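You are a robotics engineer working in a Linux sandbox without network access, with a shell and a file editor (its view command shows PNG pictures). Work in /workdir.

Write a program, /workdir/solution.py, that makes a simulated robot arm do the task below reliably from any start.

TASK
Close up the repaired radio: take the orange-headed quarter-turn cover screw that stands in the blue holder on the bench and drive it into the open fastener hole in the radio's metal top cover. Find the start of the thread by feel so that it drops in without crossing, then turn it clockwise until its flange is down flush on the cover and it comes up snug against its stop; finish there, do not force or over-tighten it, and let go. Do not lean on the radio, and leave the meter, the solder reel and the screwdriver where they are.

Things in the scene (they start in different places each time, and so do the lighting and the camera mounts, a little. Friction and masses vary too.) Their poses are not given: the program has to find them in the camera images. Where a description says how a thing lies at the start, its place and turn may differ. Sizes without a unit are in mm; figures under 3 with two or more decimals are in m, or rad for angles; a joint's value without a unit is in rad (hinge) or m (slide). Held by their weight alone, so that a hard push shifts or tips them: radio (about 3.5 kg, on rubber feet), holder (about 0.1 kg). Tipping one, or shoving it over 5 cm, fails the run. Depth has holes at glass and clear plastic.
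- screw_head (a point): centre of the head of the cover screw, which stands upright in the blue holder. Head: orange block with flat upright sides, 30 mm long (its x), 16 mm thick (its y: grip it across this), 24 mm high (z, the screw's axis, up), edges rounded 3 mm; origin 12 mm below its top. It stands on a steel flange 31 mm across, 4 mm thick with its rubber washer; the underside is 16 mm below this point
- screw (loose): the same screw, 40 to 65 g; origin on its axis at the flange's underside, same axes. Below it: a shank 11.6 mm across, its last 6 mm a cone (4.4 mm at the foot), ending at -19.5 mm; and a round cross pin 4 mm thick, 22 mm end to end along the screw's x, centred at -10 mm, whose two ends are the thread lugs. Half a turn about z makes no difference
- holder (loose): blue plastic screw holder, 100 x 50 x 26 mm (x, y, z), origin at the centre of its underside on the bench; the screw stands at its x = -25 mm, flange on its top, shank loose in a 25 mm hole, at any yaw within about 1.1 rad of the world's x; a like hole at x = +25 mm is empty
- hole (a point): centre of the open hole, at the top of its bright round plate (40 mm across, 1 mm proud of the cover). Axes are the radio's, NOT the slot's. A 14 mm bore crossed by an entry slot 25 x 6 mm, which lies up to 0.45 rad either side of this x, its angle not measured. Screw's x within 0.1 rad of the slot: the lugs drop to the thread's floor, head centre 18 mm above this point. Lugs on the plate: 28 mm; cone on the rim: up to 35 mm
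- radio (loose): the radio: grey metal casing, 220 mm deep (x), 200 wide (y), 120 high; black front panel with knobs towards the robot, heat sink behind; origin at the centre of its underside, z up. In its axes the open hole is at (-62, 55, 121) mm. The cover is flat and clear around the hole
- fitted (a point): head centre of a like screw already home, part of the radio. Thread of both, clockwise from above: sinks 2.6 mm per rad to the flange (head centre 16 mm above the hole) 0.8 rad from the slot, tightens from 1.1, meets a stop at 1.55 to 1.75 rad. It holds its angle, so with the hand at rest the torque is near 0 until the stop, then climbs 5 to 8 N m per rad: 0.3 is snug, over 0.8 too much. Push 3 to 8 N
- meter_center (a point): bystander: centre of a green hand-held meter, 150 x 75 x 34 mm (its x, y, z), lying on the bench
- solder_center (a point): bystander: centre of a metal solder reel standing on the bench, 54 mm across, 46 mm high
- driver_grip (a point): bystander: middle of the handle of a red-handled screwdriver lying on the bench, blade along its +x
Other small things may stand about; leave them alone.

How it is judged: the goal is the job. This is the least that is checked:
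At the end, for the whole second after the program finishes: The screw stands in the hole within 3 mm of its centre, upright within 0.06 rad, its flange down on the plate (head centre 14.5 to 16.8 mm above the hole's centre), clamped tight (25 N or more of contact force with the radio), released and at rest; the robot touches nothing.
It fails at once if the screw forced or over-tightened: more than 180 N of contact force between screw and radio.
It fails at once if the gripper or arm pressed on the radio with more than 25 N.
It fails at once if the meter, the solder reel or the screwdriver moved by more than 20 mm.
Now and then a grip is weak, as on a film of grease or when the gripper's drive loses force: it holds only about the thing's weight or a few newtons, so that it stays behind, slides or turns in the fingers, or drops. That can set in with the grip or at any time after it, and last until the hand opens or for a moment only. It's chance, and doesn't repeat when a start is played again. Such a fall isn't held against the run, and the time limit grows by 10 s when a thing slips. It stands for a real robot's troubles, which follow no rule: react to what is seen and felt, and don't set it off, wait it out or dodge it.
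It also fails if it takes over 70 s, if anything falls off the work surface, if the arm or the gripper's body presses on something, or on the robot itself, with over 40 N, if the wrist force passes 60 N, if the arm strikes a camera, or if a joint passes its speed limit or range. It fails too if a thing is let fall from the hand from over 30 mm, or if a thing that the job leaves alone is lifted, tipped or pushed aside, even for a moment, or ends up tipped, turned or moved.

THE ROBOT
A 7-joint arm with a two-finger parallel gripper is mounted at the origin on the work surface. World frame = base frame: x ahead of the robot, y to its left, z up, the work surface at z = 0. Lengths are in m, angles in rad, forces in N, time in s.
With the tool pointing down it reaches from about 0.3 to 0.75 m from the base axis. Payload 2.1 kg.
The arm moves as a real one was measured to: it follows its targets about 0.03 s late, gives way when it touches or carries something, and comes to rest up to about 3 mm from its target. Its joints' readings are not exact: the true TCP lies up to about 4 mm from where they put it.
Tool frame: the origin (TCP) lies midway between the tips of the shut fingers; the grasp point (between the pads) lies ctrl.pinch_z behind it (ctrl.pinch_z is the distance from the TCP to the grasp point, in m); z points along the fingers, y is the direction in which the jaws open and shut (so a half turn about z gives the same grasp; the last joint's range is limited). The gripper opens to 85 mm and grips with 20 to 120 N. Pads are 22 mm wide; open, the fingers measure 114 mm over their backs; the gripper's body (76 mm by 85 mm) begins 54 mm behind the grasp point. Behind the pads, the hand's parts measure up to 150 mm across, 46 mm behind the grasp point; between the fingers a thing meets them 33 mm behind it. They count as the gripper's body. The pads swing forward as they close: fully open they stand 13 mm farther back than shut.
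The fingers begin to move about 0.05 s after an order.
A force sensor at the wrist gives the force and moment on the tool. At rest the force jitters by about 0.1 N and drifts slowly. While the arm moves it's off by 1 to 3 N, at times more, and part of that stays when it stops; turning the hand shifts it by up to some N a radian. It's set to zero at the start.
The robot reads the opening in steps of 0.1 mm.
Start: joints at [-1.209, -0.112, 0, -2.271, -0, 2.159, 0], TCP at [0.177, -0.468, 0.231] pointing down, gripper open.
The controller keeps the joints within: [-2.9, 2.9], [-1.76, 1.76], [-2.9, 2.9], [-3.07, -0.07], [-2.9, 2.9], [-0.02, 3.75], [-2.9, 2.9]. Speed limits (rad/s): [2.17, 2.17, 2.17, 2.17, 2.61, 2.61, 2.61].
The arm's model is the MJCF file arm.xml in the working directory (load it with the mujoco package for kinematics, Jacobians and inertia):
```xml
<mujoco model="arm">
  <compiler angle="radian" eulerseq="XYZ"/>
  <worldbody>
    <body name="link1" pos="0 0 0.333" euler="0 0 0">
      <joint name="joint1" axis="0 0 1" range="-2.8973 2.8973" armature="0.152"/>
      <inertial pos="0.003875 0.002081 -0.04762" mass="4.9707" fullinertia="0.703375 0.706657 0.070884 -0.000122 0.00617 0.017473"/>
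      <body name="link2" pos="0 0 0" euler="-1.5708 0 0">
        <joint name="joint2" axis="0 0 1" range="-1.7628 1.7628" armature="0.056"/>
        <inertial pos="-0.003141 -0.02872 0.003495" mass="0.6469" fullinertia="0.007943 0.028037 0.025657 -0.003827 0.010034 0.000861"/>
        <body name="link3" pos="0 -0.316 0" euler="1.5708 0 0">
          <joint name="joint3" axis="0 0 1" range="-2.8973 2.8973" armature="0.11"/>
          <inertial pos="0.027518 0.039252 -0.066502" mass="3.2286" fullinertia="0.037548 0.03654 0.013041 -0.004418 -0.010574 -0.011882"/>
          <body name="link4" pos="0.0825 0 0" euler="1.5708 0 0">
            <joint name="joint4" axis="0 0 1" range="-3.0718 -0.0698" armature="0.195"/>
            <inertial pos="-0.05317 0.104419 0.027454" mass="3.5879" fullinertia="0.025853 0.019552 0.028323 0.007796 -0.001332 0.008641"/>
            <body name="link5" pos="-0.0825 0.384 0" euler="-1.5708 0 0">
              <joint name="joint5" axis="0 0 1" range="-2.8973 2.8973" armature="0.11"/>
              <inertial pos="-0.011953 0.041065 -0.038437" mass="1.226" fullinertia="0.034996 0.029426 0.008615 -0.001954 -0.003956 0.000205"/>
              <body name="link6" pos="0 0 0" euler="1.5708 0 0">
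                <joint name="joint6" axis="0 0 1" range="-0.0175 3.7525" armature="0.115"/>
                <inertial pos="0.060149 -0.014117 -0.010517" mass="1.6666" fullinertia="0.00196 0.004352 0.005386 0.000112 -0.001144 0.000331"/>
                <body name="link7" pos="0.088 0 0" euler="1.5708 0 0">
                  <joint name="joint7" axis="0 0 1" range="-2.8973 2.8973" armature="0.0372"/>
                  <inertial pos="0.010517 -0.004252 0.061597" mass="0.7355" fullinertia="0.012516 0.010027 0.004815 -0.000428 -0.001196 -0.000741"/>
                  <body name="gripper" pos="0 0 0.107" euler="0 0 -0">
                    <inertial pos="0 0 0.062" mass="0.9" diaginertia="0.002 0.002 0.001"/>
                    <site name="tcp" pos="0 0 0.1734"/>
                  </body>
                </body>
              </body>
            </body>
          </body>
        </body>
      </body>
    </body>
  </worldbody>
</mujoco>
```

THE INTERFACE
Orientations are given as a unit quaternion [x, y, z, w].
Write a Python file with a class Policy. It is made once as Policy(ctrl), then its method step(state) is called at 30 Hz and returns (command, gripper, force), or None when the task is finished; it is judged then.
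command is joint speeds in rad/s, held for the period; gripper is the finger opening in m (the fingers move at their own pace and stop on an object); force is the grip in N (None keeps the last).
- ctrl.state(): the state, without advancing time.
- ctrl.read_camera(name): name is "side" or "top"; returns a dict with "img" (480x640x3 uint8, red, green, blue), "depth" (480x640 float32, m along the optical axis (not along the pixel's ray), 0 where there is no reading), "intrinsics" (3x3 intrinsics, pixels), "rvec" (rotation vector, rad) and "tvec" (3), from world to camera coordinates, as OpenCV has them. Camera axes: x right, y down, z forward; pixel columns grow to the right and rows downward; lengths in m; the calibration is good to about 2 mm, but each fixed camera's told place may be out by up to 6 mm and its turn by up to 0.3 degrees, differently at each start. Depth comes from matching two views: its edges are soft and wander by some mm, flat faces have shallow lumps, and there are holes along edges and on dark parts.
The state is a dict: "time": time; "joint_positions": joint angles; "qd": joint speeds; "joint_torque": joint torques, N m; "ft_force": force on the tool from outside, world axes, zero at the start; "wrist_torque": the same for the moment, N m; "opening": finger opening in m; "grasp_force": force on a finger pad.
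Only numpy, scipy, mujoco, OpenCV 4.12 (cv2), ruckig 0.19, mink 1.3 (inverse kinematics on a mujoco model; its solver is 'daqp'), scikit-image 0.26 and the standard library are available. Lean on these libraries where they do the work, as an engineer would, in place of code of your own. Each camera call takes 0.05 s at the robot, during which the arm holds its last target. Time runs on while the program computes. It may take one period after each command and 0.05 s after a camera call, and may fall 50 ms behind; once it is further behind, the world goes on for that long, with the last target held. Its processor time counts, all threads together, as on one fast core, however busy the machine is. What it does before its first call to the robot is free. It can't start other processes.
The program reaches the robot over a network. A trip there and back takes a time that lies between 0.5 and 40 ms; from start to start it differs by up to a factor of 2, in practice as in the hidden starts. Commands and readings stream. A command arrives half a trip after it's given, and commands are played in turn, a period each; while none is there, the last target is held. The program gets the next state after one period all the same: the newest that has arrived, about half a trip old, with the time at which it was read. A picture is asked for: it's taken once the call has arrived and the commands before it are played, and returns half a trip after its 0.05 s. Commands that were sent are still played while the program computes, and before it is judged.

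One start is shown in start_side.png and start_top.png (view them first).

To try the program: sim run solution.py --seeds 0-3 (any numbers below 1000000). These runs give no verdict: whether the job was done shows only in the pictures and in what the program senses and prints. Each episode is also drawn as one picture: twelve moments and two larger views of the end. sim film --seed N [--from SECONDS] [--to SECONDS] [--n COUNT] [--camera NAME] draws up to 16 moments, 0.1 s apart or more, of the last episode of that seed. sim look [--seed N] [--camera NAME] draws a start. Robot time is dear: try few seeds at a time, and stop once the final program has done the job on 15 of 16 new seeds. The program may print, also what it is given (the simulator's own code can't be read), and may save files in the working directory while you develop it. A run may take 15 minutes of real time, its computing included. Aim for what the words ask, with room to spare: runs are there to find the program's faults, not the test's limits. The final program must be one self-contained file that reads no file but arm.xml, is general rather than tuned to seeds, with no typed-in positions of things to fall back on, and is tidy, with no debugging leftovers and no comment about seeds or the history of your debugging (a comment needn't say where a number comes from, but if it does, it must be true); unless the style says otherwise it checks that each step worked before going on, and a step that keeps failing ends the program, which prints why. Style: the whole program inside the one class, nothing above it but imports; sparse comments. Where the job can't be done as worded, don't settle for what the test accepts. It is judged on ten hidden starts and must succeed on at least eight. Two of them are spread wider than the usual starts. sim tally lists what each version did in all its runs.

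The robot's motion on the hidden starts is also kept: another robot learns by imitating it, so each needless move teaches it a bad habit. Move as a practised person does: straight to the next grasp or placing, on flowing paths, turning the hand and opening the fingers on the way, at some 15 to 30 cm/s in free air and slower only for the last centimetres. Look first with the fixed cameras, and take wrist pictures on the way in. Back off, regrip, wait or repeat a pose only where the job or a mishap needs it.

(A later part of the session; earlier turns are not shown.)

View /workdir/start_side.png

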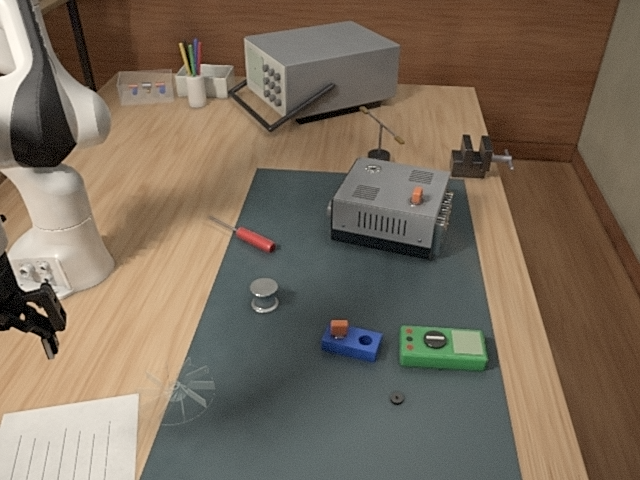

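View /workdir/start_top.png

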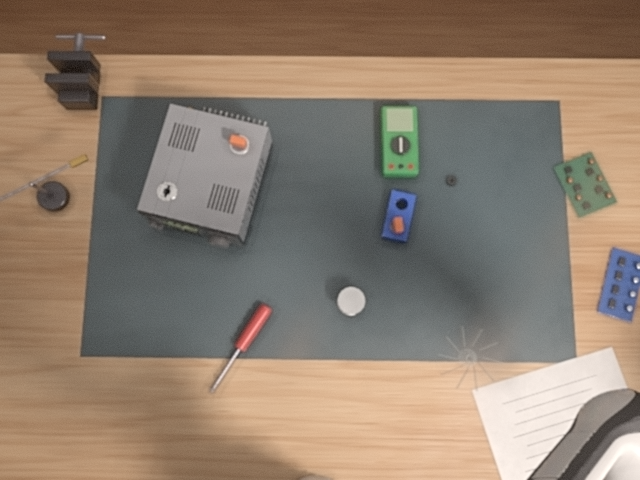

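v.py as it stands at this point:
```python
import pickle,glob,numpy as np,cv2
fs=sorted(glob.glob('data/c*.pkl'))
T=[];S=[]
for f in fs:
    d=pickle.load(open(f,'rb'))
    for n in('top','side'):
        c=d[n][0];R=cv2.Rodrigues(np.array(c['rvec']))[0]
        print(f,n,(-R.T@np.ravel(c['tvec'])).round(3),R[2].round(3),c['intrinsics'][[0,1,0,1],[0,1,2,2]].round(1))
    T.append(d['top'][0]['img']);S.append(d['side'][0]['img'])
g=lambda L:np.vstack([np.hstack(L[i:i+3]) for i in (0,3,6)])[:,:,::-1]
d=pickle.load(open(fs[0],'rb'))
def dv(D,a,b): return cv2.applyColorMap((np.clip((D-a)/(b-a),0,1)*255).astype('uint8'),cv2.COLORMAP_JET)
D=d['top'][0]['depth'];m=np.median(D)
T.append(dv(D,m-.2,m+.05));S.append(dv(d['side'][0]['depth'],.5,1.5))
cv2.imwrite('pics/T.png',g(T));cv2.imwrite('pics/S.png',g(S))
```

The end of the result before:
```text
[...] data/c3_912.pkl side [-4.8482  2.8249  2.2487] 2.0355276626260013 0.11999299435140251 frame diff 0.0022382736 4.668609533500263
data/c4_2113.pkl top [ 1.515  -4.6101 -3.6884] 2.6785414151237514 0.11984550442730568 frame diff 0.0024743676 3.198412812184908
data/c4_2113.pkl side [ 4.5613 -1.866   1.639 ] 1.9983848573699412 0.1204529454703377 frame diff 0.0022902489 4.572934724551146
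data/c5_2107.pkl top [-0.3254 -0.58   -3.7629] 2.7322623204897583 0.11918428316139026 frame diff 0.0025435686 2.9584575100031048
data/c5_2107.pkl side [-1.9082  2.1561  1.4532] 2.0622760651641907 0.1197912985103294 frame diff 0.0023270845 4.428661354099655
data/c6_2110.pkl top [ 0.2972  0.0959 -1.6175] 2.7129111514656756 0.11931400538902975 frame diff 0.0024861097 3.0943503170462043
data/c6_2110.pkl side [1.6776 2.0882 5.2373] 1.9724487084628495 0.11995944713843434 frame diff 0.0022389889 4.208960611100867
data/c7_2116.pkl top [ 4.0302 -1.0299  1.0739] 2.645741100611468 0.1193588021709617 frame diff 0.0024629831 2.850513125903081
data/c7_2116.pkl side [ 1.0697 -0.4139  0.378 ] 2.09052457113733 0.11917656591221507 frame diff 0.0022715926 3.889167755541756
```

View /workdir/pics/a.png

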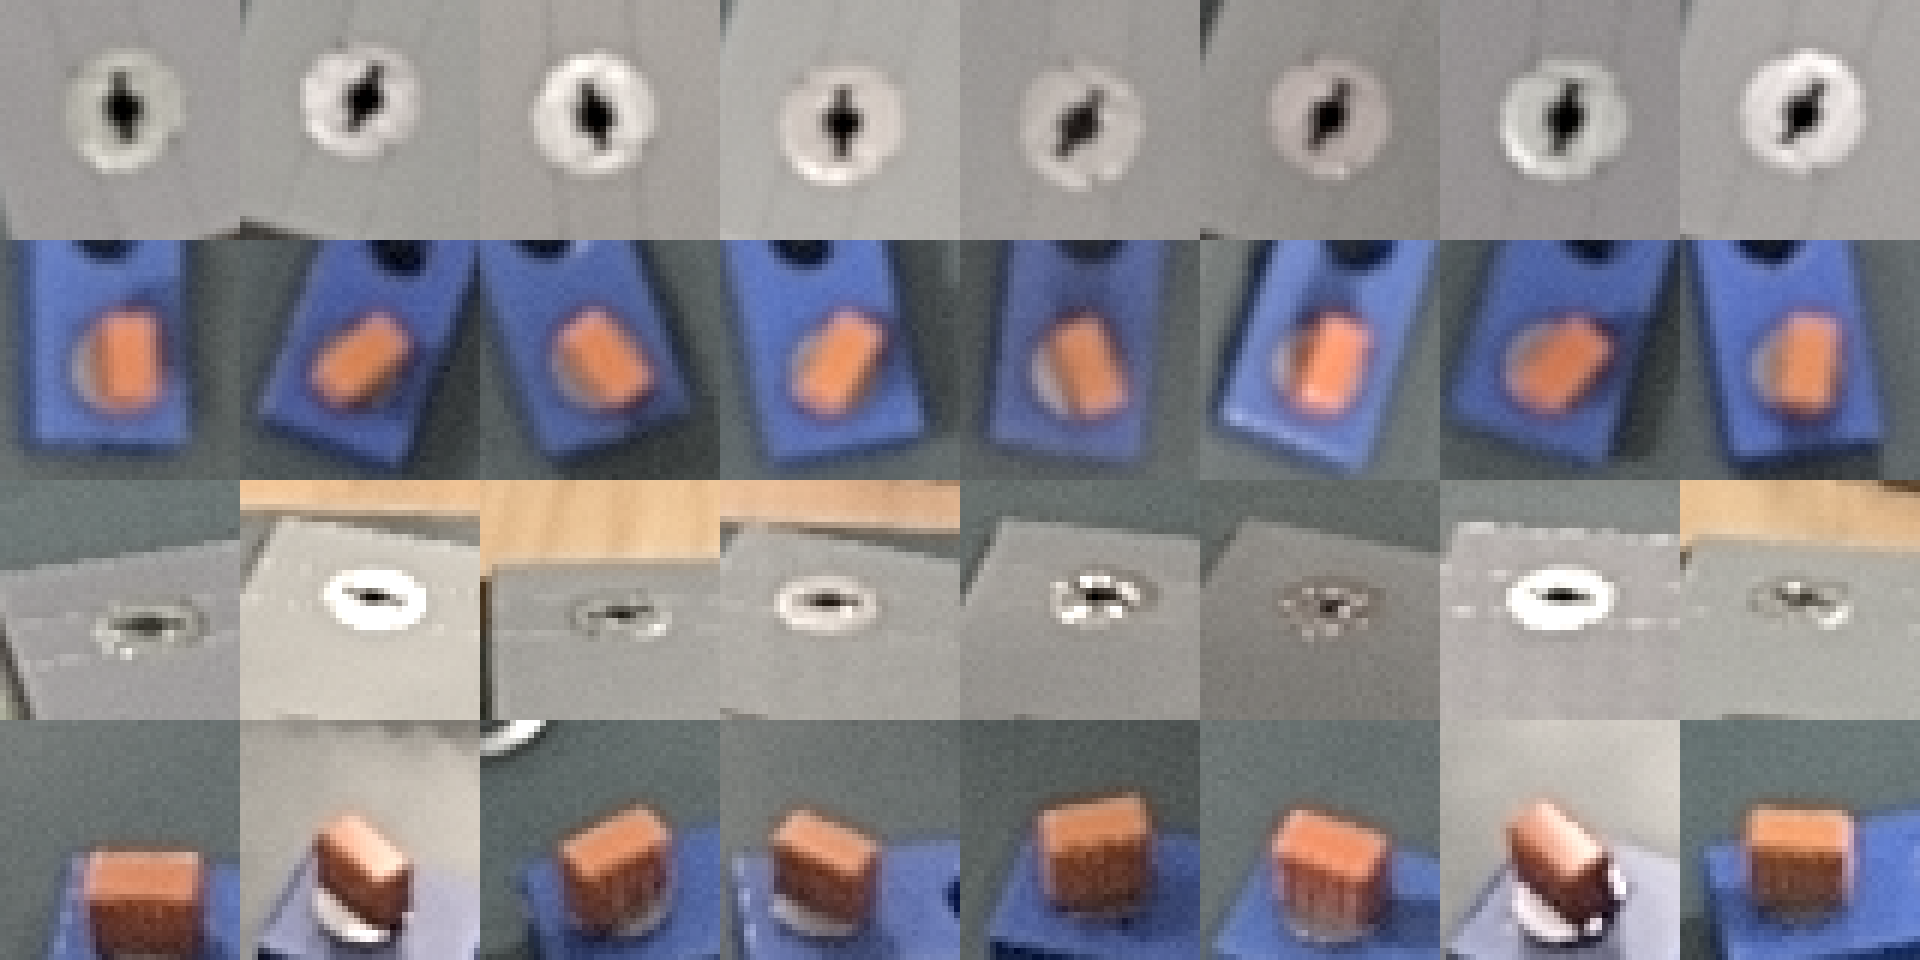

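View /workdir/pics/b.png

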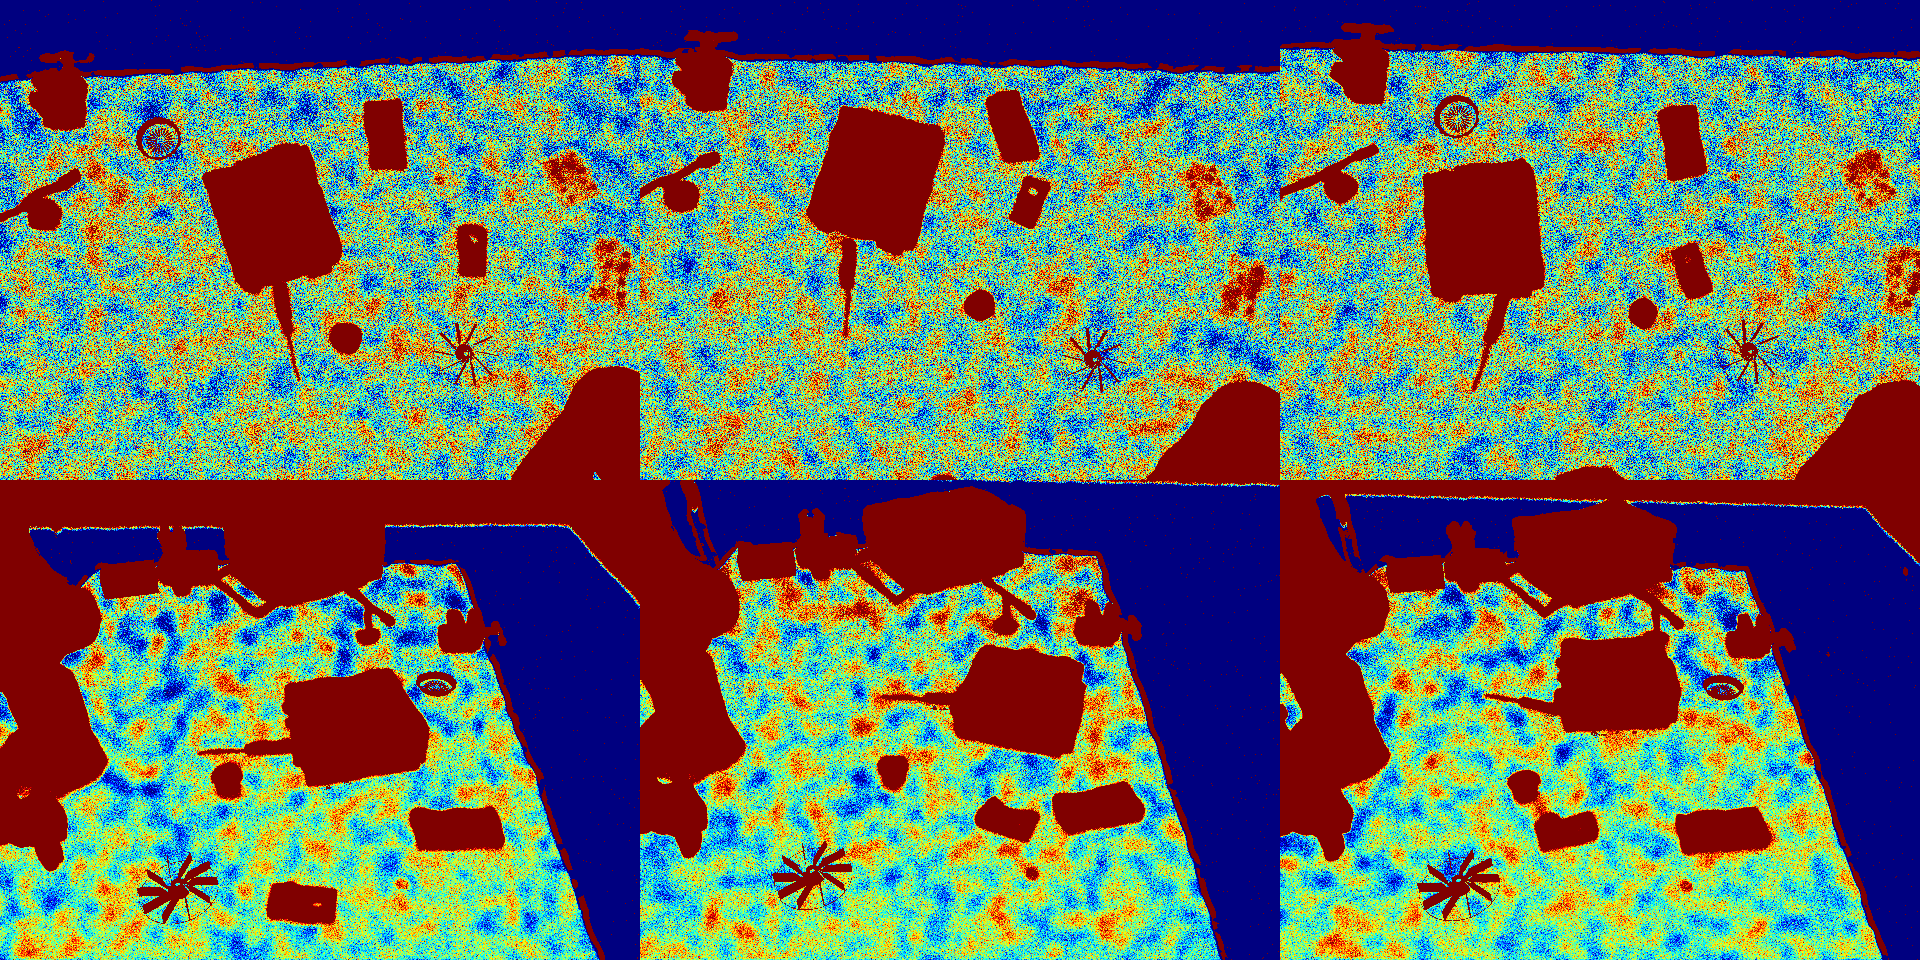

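```bash
cd /workdir; cat > p_head.py <<'E'
import itertools

import cv2
import mujoco
import numpy as np
import ruckig
from scipy.interpolate import BSpline
from scipy.optimize import least_squares
from scipy.spatial.transform import Rotation
from scipy.special import expit


class Policy:
E
cat > p_vis.py <<'E'
    # ---- vision ----

    def look(self, name):
        """A picture with its point cloud. A camera's first picture levels it on the bench."""
        frame = self.ctrl.read_camera(name)
        K, depth = np.asarray(frame["intrinsics"]), frame["depth"]
        v, u = np.mgrid[:depth.shape[0], :depth.shape[1]].astype(np.float32)
        local = np.dstack([(u - K[0, 2]) / K[0, 0] * depth, (v - K[1, 2]) / K[1, 1] * depth, depth]).astype(np.float32)
        if name not in self.mounts:
            R = Rotation.from_rotvec(np.ravel(frame["rvec"])).as_matrix()
            eye = -R.T @ np.ravel(frame["tvec"])
            pts = local[::4, ::4][depth[::4, ::4] > 0] @ R
            world = pts + eye
            pts = pts[(abs(world[:, 2]) < 0.02) & (np.hypot(world[:, 0], world[:, 1]) < 0.9)]
            A, keep = np.c_[pts[:, :2], np.ones(len(pts))], np.ones(len(pts), bool)
            for _ in range(5):
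                plane = np.linalg.lstsq(A[keep], pts[keep, 2], rcond=None)[0]
                off = pts[:, 2] - A @ plane
                keep = abs(off) < 2.5 * off[keep].std()
            R = R @ Rotation.from_rotvec([-plane[1], plane[0], 0]).as_matrix().T
            self.mounts[name] = R, np.r_[eye[:2], -plane[2]]
        R, eye = self.mounts[name]
        cloud = cv2.transform(local, np.c_[R.T, eye])
        cloud[depth <= 0] = np.nan
        return {"name": name, "img": frame["img"].astype(np.float32), "K": K, "cloud": cloud}

    def project(self, view, points):
        R, eye = self.mounts[view["name"]]
        p = (points - eye) @ R.T @ view["K"].T
        return p[..., :2] / p[..., 2:]

    def on_plane(self, view, pixels, z):
        R, eye = self.mounts[view["name"]]
        ray = np.c_[pixels, np.ones(len(pixels))] @ np.linalg.inv(view["K"]).T @ R
        return eye + ray * (z - eye[2]) / ray[:, 2:]

    def patch(self, view, point, radius):
        """Pixel coordinates and colours around a point."""
        centre = np.round(self.project(view, point)).astype(int)
        px = np.mgrid[-radius:radius + 1, -radius:radius + 1].reshape(2, -1).T
        px = px[np.hypot(*px.T) <= radius] + centre
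        px = px[(px >= 0).all(1) & (px < view["img"].shape[1::-1]).all(1)]
        return px, view["img"][px[:, 1], px[:, 0]]

    @staticmethod
    def blobs(mask, least):
        count, labels, stats, _ = cv2.connectedComponentsWithStats(mask.astype(np.uint8))
        return [labels == i for i in sorted(range(1, count), key=lambda i: -stats[i, 4]) if stats[i, 4] >= least]

    @staticmethod
    def redness(rgb):
        return (rgb[..., 0] - rgb[..., 1]) / (rgb[..., 0] + rgb[..., 1] + 10)

    @staticmethod
    def turned(yaw, pitch=0.0, roll=0.0):
        return Rotation.from_euler("ZYX", [yaw, pitch, roll]).as_matrix()

    @staticmethod
    def wrap(angle, period=np.pi):
        return (angle + period / 2) % period - period / 2

    def find_radio(self, top):
        """Centre of the cover and the radio's yaw."""
        level = abs(top["cloud"][..., 2] - self.COVER_Z) < 0.010
        for blob in self.blobs(cv2.medianBlur(level.astype(np.uint8), 5), 4000):
            outline = np.argwhere(cv2.morphologyEx(blob.astype(np.uint8), cv2.MORPH_GRADIENT, np.ones((2, 2))))
            pts = self.on_plane(top, outline[:, ::-1], self.COVER_Z)
            centre, size, angle = cv2.minAreaRect(pts[:, :2].astype(np.float32))
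            if 0.17 < min(size) and max(size) < 0.27:
                return np.r_[centre, self.COVER_Z], self.wrap(np.radians(angle), np.pi / 2)
        raise self.Failure("the radio is not in view")

    def find_hole(self, top):
        """Centre of the open hole and the yaw of its slot, from the dark keyhole shape."""
        guess = self.radio + self.turned(self.radio_yaw) @ self.HOLE_IN_RADIO
        px, _ = self.patch(top, guess, 10)
        shade = cv2.GaussianBlur(top["img"].mean(2), (0, 0), 2)[px[:, 1], px[:, 0]]
        guess = self.on_plane(top, px[[shade.argmin()]], guess[2])[0]
        px, rgb = self.patch(top, guess, 8)
        xy, grey = (self.on_plane(top, px, guess[2]) - guess)[:, :2] * 1e3, rgb.mean(1)

        def misfit(p):
            x, y = ((xy - p[:2]) @ self.turned(p[2])[:2, :2]).T
            outside = np.minimum(np.hypot(x, y) - 7, np.maximum(abs(x) - 12.5, abs(y) - 3))
            return p[3] + (p[4] - p[3]) * expit(outside / 0.9) - grey

        fit = min((least_squares(misfit, [0, 0, self.radio_yaw + a, grey.min(), np.median(grey)], max_nfev=20)
                   for a in (-0.3, 0.3)), key=lambda f: f.cost).x
        if fit[3] > 0.6 * fit[4]:
            raise self.Failure("no open hole is seen in the radio's cover")
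        return guess + np.r_[fit[:2], 0] * 1e-3, self.radio_yaw + self.wrap(fit[2] - self.radio_yaw)

    def orange_spots(self, view):
        """Rough centres of the screw heads in a picture."""
        r, g, b = cv2.split(view["img"])
        mask = (self.redness(view["img"]) > 0.14) & (g - b > 0.2 * (r - g)) & (view["cloud"][..., 2] > 0.008)
        spots = []
        for blob in self.blobs(cv2.morphologyEx(mask.astype(np.uint8), cv2.MORPH_OPEN, np.ones((3, 3))), 45):
            pts = view["cloud"][blob]
            pts = pts[np.isfinite(pts[:, 2])]
            if 30 < len(pts) < 450:
                spots.append(np.median(pts, 0))
        return spots

    def head_outline(self, view, px, centre, axes):
        """How far each pixel lies inside the outline of a screw head, from 0 to 1."""
        corners = self.project(view, centre + self.HEAD_CORE @ axes.T)
        rounding = 0.003 * view["K"][0, 0] / np.linalg.norm(centre - self.mounts[view["name"]][1])
        outside = (px @ self.NORMALS - (corners @ self.NORMALS).max(0)).max(1) - rounding
        return expit(-outside / 0.5)

    def fit_head(self, view, guess, yaws):
        """Centre and yaw of an upright head whose height is known."""
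        px, rgb = self.patch(view, guess, 20)
        orange = np.clip((self.redness(rgb) - 0.03) / 0.14, 0, 1)
        near = np.linalg.norm(px - self.project(view, guess), axis=1) < 16
        guess = self.on_plane(view, [np.average(px, 0, orange * near + 1e-9)], guess[2])[0]

        def misfit(p):
            return self.head_outline(view, px, guess + np.r_[p[:2], 0] * 1e-3, self.turned(p[2])) - orange

        yaw = min(yaws, key=lambda a: np.square(misfit([0, 0, a])).sum())
        fit = least_squares(misfit, [0, 0, yaw], x_scale=[1, 1, 0.1], ftol=1e-3, max_nfev=12)
        return guess + np.r_[fit.x[:2], 0] * 1e-3, self.wrap(fit.x[2]), fit.cost
E
cat > t.py <<'E'
import pickle,glob,time
exec(open('p_head.py').read()+'''
    COVER_Z=.12
    HOLE_IN_RADIO=np.array([-.062,.055,.001])
    HEAD_CORE=np.array(list(itertools.product((-.012,.012),(-.005,.005),(-.012,.009))))
    NORMALS=np.array([np.cos(np.arange(72)*np.pi/36),np.sin(np.arange(72)*np.pi/36)])
    Failure=Exception
'''+open('p_vis.py').read())
np.set_printoptions(precision=2,suppress=True,linewidth=170)
class C:
    def read_camera(s,n): return d[n][k]
for f in sorted(glob.glob('data/c*.pkl')):
  d=pickle.load(open(f,'rb'))
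  for k in (0,1):
    p=Policy();p.ctrl=C();p.mounts={};t=time.process_time()
    top=p.look('top');side=p.look('side');t1=time.process_time()
    p.radio,p.radio_yaw=p.find_radio(top);h,a=p.find_hole(top)
    sp=p.orange_spots(top);out=[]
    for s in sp:
        z=.137 if s[2]>.1 else .042
        A=p.fit_head(top,np.r_[s[:2],z],np.arange(12)*np.pi/12);B=p.fit_head(side,A[0],[A[1]])
        out.append((round(z,2),A[0]*1e3,(B[0]-A[0])[:2]*1e3,np.array([A[1],B[1],A[2],B[2]])))
        if z>.1: rel=(A[0]-h)@p.turned(p.radio_yaw)*1e3
    print(f[5:7],'%.2f %.2f'%(t1-t,time.process_time()-t),h*1e3,'%.3f %.3f'%(p.radio_yaw,a),rel)
    for o in sorted(out,key=lambda o:o[0]):print('     ',*o)
E
OMP_NUM_THREADS=1 python t.py
```

```text
c0 0.02 0.08 [501.98 112.99 121.  ] 0.286 0.102 [ 123.88 -112.85   16.  ]
      0.04 [ 478.47 -330.8    42.  ] [ 4.84 -3.18] [0.03 0.04 2.55 4.08]
      0.14 [652.64  39.63 137.  ] [ 5.05 -4.57] [-1.29 -1.29  5.37  1.48]
c0 0.02 0.07 [502.25 113.29 121.  ] 0.290 0.103 [ 123.46 -113.34   16.  ]
      0.04 [ 478.78 -330.46   42.  ] [ 4.27 -3.36] [0.02 0.04 2.54 4.02]
      0.14 [652.95  39.96 137.  ] [ 4.55 -4.92] [-1.29 -1.29  5.24  1.54]
c1 0.01 0.07 [605.07 212.43 121.  ] -0.235 -0.323 [ 123.86 -111.19   16.  ]
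      0.04 [ 599.96 -161.13   42.  ] [-0.86  0.43] [-1.06 -1.07  6.58 20.43]
      0.14 [699.68  75.5  137.  ] [-1.97  1.54] [1.29 1.38 2.37 8.65]
c1 0.01 0.07 [605.24 212.5  121.  ] -0.255 -0.324 [ 126.15 -108.66   16.  ]
      0.04 [ 600.16 -161.11   42.  ] [-1.06  1.21] [-1.06 -0.99  6.51 18.62]
      0.14 [699.87  75.5  137.  ] [-2.17  1.31] [1.29 1.38 2.4  8.72]
c2 0.02 0.08 [456.56 284.78 121.  ] 0.114 0.318 [ 124.3  -108.06   16.  ]
      0.04 [ 434.24 -191.03   42.  ] [0.89 8.85] [0.67 0.74 4.95 3.35]
      0.14 [592.34 191.54 137.  ] [1.85 9.31] [ 1.56 -1.49  3.46  1.43]
c2 0.01 0.06 [456.54 284.84 121.  ] 0.129 0.318 [ 122.63 -109.97   16.  ]
      0.04 [ 434.27 -190.95   42.  ] [0.96 8.75] [0.66 0.74 4.87 3.17]
      0.14 [592.31 191.59 137.  ] [1.9  9.18] [ 1.56 -1.49  3.47  1.47]
c3 0.01 0.08 [589.17 203.18 121.  ] -0.309 -0.014 [ 126.62 -107.58   16.  ]
      0.04 [ 574.63 -166.21   42.  ] [-1.82  0.01] [-0.41 -0.55  5.75  4.57]
      0.14 [677.09  62.19 137.  ] [-2.55 -2.52] [1.34 1.32 5.18 1.71]
c3 0.01 0.07 [589.24 202.94 121.  ] -0.309 -0.013 [ 126.66 -107.57   16.  ]
      0.04 [ 574.75 -166.55   42.  ] [-2.29 -0.1 ] [-0.41 -0.56  5.75  4.64]
      0.14 [677.2   61.95 137.  ] [-3.01 -2.94] [1.34 1.32 5.24 1.58]
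c4 0.02 0.07 [429.07 153.73 121.  ] -0.058 -0.513 [ 124.64 -111.87   16.  ]
      0.04 [ 456.58 -232.87   42.  ] [1.11 1.66] [0.3  0.29 2.3  6.4 ]
      0.14 [547.06  34.86 137.  ] [ 1.76 -1.2 ] [1.45 1.46 4.63 2.55]
c4 0.01 0.07 [428.89 153.78 121.  ] -0.063 -0.514 [ 125.21 -111.19   16.  ]
      0.04 [ 456.35 -232.8    42.  ] [1.43 1.37] [0.3  0.29 2.2  6.15]
      0.14 [546.85  34.93 137.  ] [ 2.07 -1.45] [1.46 1.46 4.63 2.54]
c5 0.01 0.07 [520.94 123.36 121.  ] -0.243 -0.368 [ 122.61 -110.79   16.  ]
      0.04 [ 467.8  -305.97   42.  ] [ 1.62 -2.3 ] [-0.25 -0.28  3.15  3.11]
      0.14 [613.33 -13.65 137.  ] [ 0.73 -4.26] [1.43 1.3  9.86 3.03]
c5 0.01 0.06 [521.06 123.42 121.  ] -0.240 -0.367 [ 122.35 -111.11   16.  ]
      0.04 [ 467.89 -305.89   42.  ] [ 1.44 -2.44] [-0.25 -0.27  3.05  3.17]
      0.14 [613.45 -13.63 137.  ] [ 0.57 -4.42] [1.43 1.25 9.68 2.82]
c6 0.01 0.07 [469.91 171.81 121.  ] -0.133 -0.215 [ 125.11 -110.16   16.  ]
      0.04 [ 378.13 -277.95   42.  ] [-0.38 -3.16] [-0.78 -0.8   6.66 23.05]
      0.14 [579.33  46.06 137.  ] [-2.57 -3.16] [-1.55 -1.54  6.05  3.14]
c6 0.02 0.07 [469.73 171.8  121.  ] -0.154 -0.215 [ 127.41 -107.49   16.  ]
      0.04 [ 377.97 -278.15   42.  ] [-0.35 -3.21] [-0.78 -0.8   6.44 23.17]
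      0.14 [579.17  46.06 137.  ] [-2.5  -3.64] [-1.55 -1.54  6.06  3.07]
c7 0.01 0.09 [556.01 227.2  121.  ] -0.170 -0.364 [ 124.55 -107.68   16.  ]
      0.04 [ 501.71 -204.82   42.  ] [1.61 4.51] [0.04 0.05 1.54 4.34]
      0.04 [794.53 528.15  42.  ] [-2.11 -8.77] [  1.55   1.52 167.16 170.33]
      0.14 [660.53  99.98 137.  ] [2.01 4.64] [1.23 1.41 2.52 2.29]
c7 0.01 0.07 [555.73 227.3  121.  ] -0.157 -0.363 [ 123.05 -109.38   16.  ]
      0.04 [ 501.46 -204.68   42.  ] [1.67 4.47] [0.04 0.05 1.47 4.35]
      0.14 [660.22 100.07 137.  ] [2.1  4.41] [1.23 1.42 2.51 2.28]
```

```bash
cd /workdir; cat > p_main.py <<'E'
    """Picks the cover screw from its holder and drives it home in the radio."""

    class Failure(Exception):
        pass

    DT = 1 / 30
    COVER_Z=.12
    HOLE_IN_RADIO=np.array([-.062,.055,.001])
    HEAD_CORE=np.array(list(itertools.product((-.012,.012),(-.005,.005),(-.012,.009))))
    NORMALS=np.array([np.cos(np.arange(72)*np.pi/36),np.sin(np.arange(72)*np.pi/36)])
    DOWN = np.diag([1.0, -1.0, -1.0])
    UP = np.array([0,0,1.,0,0,0])

    def __init__(self, ctrl):
        self.ctrl = ctrl
        self.model = mujoco.MjModel.from_xml_path("arm.xml")
        self.data = mujoco.MjData(self.model)
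        self.mounts = {}
        self.opening, self.grip = 0.085, 60.0
        self.program = self.job()
        self.q = None
        self.phase=''

    def step(self, state):
        self.state = state
        self.tcp, self.axes = self.forward(state["joint_positions"])
        if self.q is None:
            self.q = np.array(state["joint_positions"])
            self.pose = np.r_[self.tcp, Rotation.from_matrix(self.axes @ self.DOWN).as_euler("ZYX")]
            self.zero=np.zeros(3);self.tzero=np.zeros(3)
        self.force = state["ft_force"] - self.zero
        self.torque = state["wrist_torque"] - self.tzero
        try:
            next(self.program)
        except StopIteration:
            return None
        except self.Failure as failure:
            print("Stopped:", failure)
            return None
        speed = (self.inverse(self.pose, self.q) - self.q) / self.DT
        speed /= max(1.0, abs(speed).max() / 1.8)
        self.q = self.q + speed * self.DT
        return speed, self.opening, self.grip

    def forward(self, q):
        self.data.qpos[:] = q
        mujoco.mj_kinematics(self.model, self.data)
        return self.data.site_xpos[0].copy(), self.data.site_xmat[0].reshape(3, 3).copy()

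    def inverse(self, pose, q, rounds=2):
        goal, J = self.turned(*pose[3:]) @ self.DOWN, np.zeros((6, 7))
        w=np.array([1,1,.3,1,1,1,1.5])
        for _ in range(rounds):
            tcp, axes = self.forward(q)
            mujoco.mj_comPos(self.model, self.data)
            mujoco.mj_jacSite(self.model, self.data, J[:3], J[3:], 0)
            error = np.r_[pose[:3] - tcp, Rotation.from_matrix(goal @ axes.T).as_rotvec()]
            q = q + w*((J*w).T @ np.linalg.solve((J*w) @ (J*w).T + 1e-5 * np.eye(6), error))
        return q

    def travel(self, *via, speed=0.28, accel=0.7):
        points = np.array([self.pose, *via])
        k = min(3, len(points) - 1)
        knots = np.r_[[0] * k, np.linspace(0, 1, len(points) - k + 1), [1] * k]
        path = BSpline(knots, points, k)(np.linspace(0, 1, 400))
        along = np.r_[0, np.cumsum(np.linalg.norm(np.diff(path, axis=0) * [1, 1, 1, .15, .15, .15], axis=1))]
        request, timing = ruckig.InputParameter(1), ruckig.Trajectory(1)
        request.target_position = [along[-1]]
        request.max_velocity, request.max_acceleration, request.max_jerk = [speed], [accel], [4 * accel]
        ruckig.Ruckig(1).calculate(request, timing)
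        for t in np.arange(self.DT, timing.duration + self.DT, self.DT):
            s = timing.at_time(min(t, timing.duration))[0][0]
            self.pose = np.array([np.interp(s, along, column) for column in path.T])
            yield

    def wait(self,t):
        for _ in range(round(t/self.DT)): yield

    def job(self):
        top=self.look('top');side=self.look('side')
        self.radio,self.radio_yaw=self.find_radio(top);hole,slot=self.find_hole(top)
        fits=[self.fit_head(top,np.r_[s[:2],.042],np.arange(12)*np.pi/12) for s in self.orange_spots(top) if s[2]<.1]
        head,yaw,_=min(fits,key=lambda f:f[2])
        d=(self.fit_head(side,head,[yaw])[0]-head)/2
        head=head+d;hole=hole+d
        for n,sg in(('top',1),('side',-1)): self.mounts[n]=(self.mounts[n][0],self.mounts[n][1]+sg*d)
        self.info=dict(head=head,hole=hole,yaw=yaw,slot=slot,d=d);print(self.info)
        g=np.r_[head-[0,0,.007],yaw,0,0]
        self.opening=.045;self.phase='reach'
        a=g.copy();a[2]=.17
        yield from self.travel(a,g+.05*self.UP,g)
        self.phase='settle'
        yield from self.wait(.4)
        self.phase='close';self.opening=0
        yield from self.wait(.9)
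        self.look('side')
        drop=self.tcp[2]-head[2]
        h=np.r_[hole+[0,0,.0355+.008+drop],slot,0,0]
        a=self.pose.copy();a[2]=.23;b=h.copy();b[2]=.23
        self.phase='carry'
        yield from self.travel(self.pose+.06*self.UP,a,b,h+.02*self.UP,h)
        self.phase='hover'
        yield from self.wait(.4)
        self.look('side');self.look('top')
        self.zero=self.state['ft_force'].copy();self.tzero=self.state['wrist_torque'].copy()
        yield
        def comply():
            self.pose[2]-=np.clip(.002*(5-self.force[2]),-.02,.012)*self.DT
            f=self.force[:2];n=np.linalg.norm(f)+1e-9
            self.pose[:2]+=f/n*min(.0015*max(n-1.5,0),.01)*self.DT
        self.phase='down'
        for i in range(120):
            comply();yield
        H=self.tcp[2]-drop-hole[2];print(H)
        if H<.022:
            self.phase='turn'
            while self.pose[3]>slot-1.9 and self.torque[2]<.35:
                self.pose[3]-=(.8 if self.pose[3]>slot-1.3 else .25)*self.DT
                comply();yield
            self.phase='rest'
            yield from self.wait(.6)
        self.phase='open';self.opening=.045
        yield from self.wait(.6)
        yield from self.travel(self.pose+.06*self.UP)

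E
cat > p_dev.py <<'E'

import pickle,os,time
_P=Policy
class Policy(_P):
    def __init__(s,ctrl):
        s.L=[];s.F=[];s.name='log/%d_%d.pkl'%(time.time()%100000,os.getpid());print(s.name)
        class W:
            pinch_z=ctrl.pinch_z
            def state(w): return ctrl.state()
            def read_camera(w,n):
                f=ctrl.read_camera(n);s.F.append((n,len(s.L),f));return f
        super().__init__(W())
    def step(s,st):
        try: r=super().step(st)
        except Exception:
            s.dump();raise
        g=s.program;names=[]
        while g is not None and getattr(g,'gi_frame',None): names.append(g.gi_code.co_name);g=g.gi_yieldfrom
        s.L.append(dict(st,tcp=s.tcp,axes=s.axes,pose=s.pose.copy(),q=s.q.copy(),phase=getattr(s,'phase',None) or '/'.join(names[1:]),force=np.copy(s.force),torque=np.copy(s.torque)))
        if r is None or (st['time']>66 and len(s.L)%60==0): s.dump()
        return r
    def dump(s):
        pickle.dump(dict(L=s.L,F=s.F,mounts=s.mounts,info={k:v for k,v in vars(s).items() if k in('info','hole','slot','held','radio','radio_yaw','holder')}),open(s.name,'wb'))
E
mkdir -p log; cat p_head.py p_main.py p_vis.py p_dev.py > dev.py; sim run dev.py --seeds 0-2
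cat > pl.py <<'E'
import pickle,sys,numpy as np
from scipy.spatial.transform import Rotation as Ro
np.set_printoptions(precision=1,suppress=True,linewidth=200,formatter={'float':lambda x:'%6.1f'%x})
d=pickle.load(open(sys.argv[1],'rb'));n=int(sys.argv[2]);a,b=(float(x) for x in (sys.argv[3:5] or (0,99)))
for l in d['L'][::n]:
    if a<=l['time']<=b:
        e=Ro.from_matrix(l['axes']@np.diag([1,-1,-1])).as_euler('ZYX')
        print('%5.2f'%l['time'],l['tcp']*1e3,(l['pose'][:3]-l['tcp'])*1e3,'%6.3f %6.3f|%5.3f %5.3f'%(e[0],(l['pose'][3]-e[0]+np.pi)%(2*np.pi)-np.pi,e[1],e[2]),'F',l['force'],'Tz %5.2f o %4.1f g %3.0f'%(np.ravel(l['torque'])[-1],l['opening']*1e3,l['grasp_force']),l['phase'])
E
```

```text
seed 0: ran (18.21 s)
  peaks (forces smoothed over 0.04 s; joint_speed as a share of its limit): {'wrist_N': 5.62, 'joint_speed': 0.36}
  printed:
    log/21641_3407.pkl
    {'head': array([ 0.57369429, -0.16626345,  0.042     ]), 'hole': array([0.58824008, 0.20312789, 0.121     ]), 'yaw': np.float64(-0.4125124085472738), 'slot': np.float64(-0.013982054479508399), 'd': array([-9.32213792e-04, -5.35265898e-05,  5.55111512e-17])}
    0.01820426958428492
seed 1: ran (18.03 s)
  peaks (forces smoothed over 0.04 s; joint_speed as a share of its limit): {'wrist_N': 5.09, 'joint_speed': 0.36}
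  printed:
    log/21641_3408.pkl
    {'head': array([ 0.48080756, -0.33231599,  0.042     ]), 'hole': array([0.50431909, 0.111482  , 0.121     ]), 'yaw': np.float64(0.025465671778459376), 'slot': np.float64(0.1016993802989723), 'd': array([ 0.00233491, -0.00151144,  0.        ])}
    0.01794419158654406
seed 2: ran (18.57 s)
  peaks (forces smoothed over 0.04 s; joint_speed as a share of its limit): {'wrist_N': 5.79, 'joint_speed': 0.35}
  printed:
    log/21641_3411.pkl
    {'head': array([ 0.59954691, -0.16040843,  0.042     ]), 'hole': array([0.60465535, 0.21314807, 0.121     ]), 'yaw': np.float64(-1.063851114389876), 'slot': np.float64(-0.3231504570730752), 'd': array([-4.10198290e-04,  7.16929402e-04,  5.55111512e-17])}
    0.018181480391350147
seed 0 drawn, picture: /workdir/pics/film_11_0.png
seed 1 drawn, picture: /workdir/pics/film_11_1.png
seed 2 drawn, picture: /workdir/pics/film_11_2.png
3 run
```

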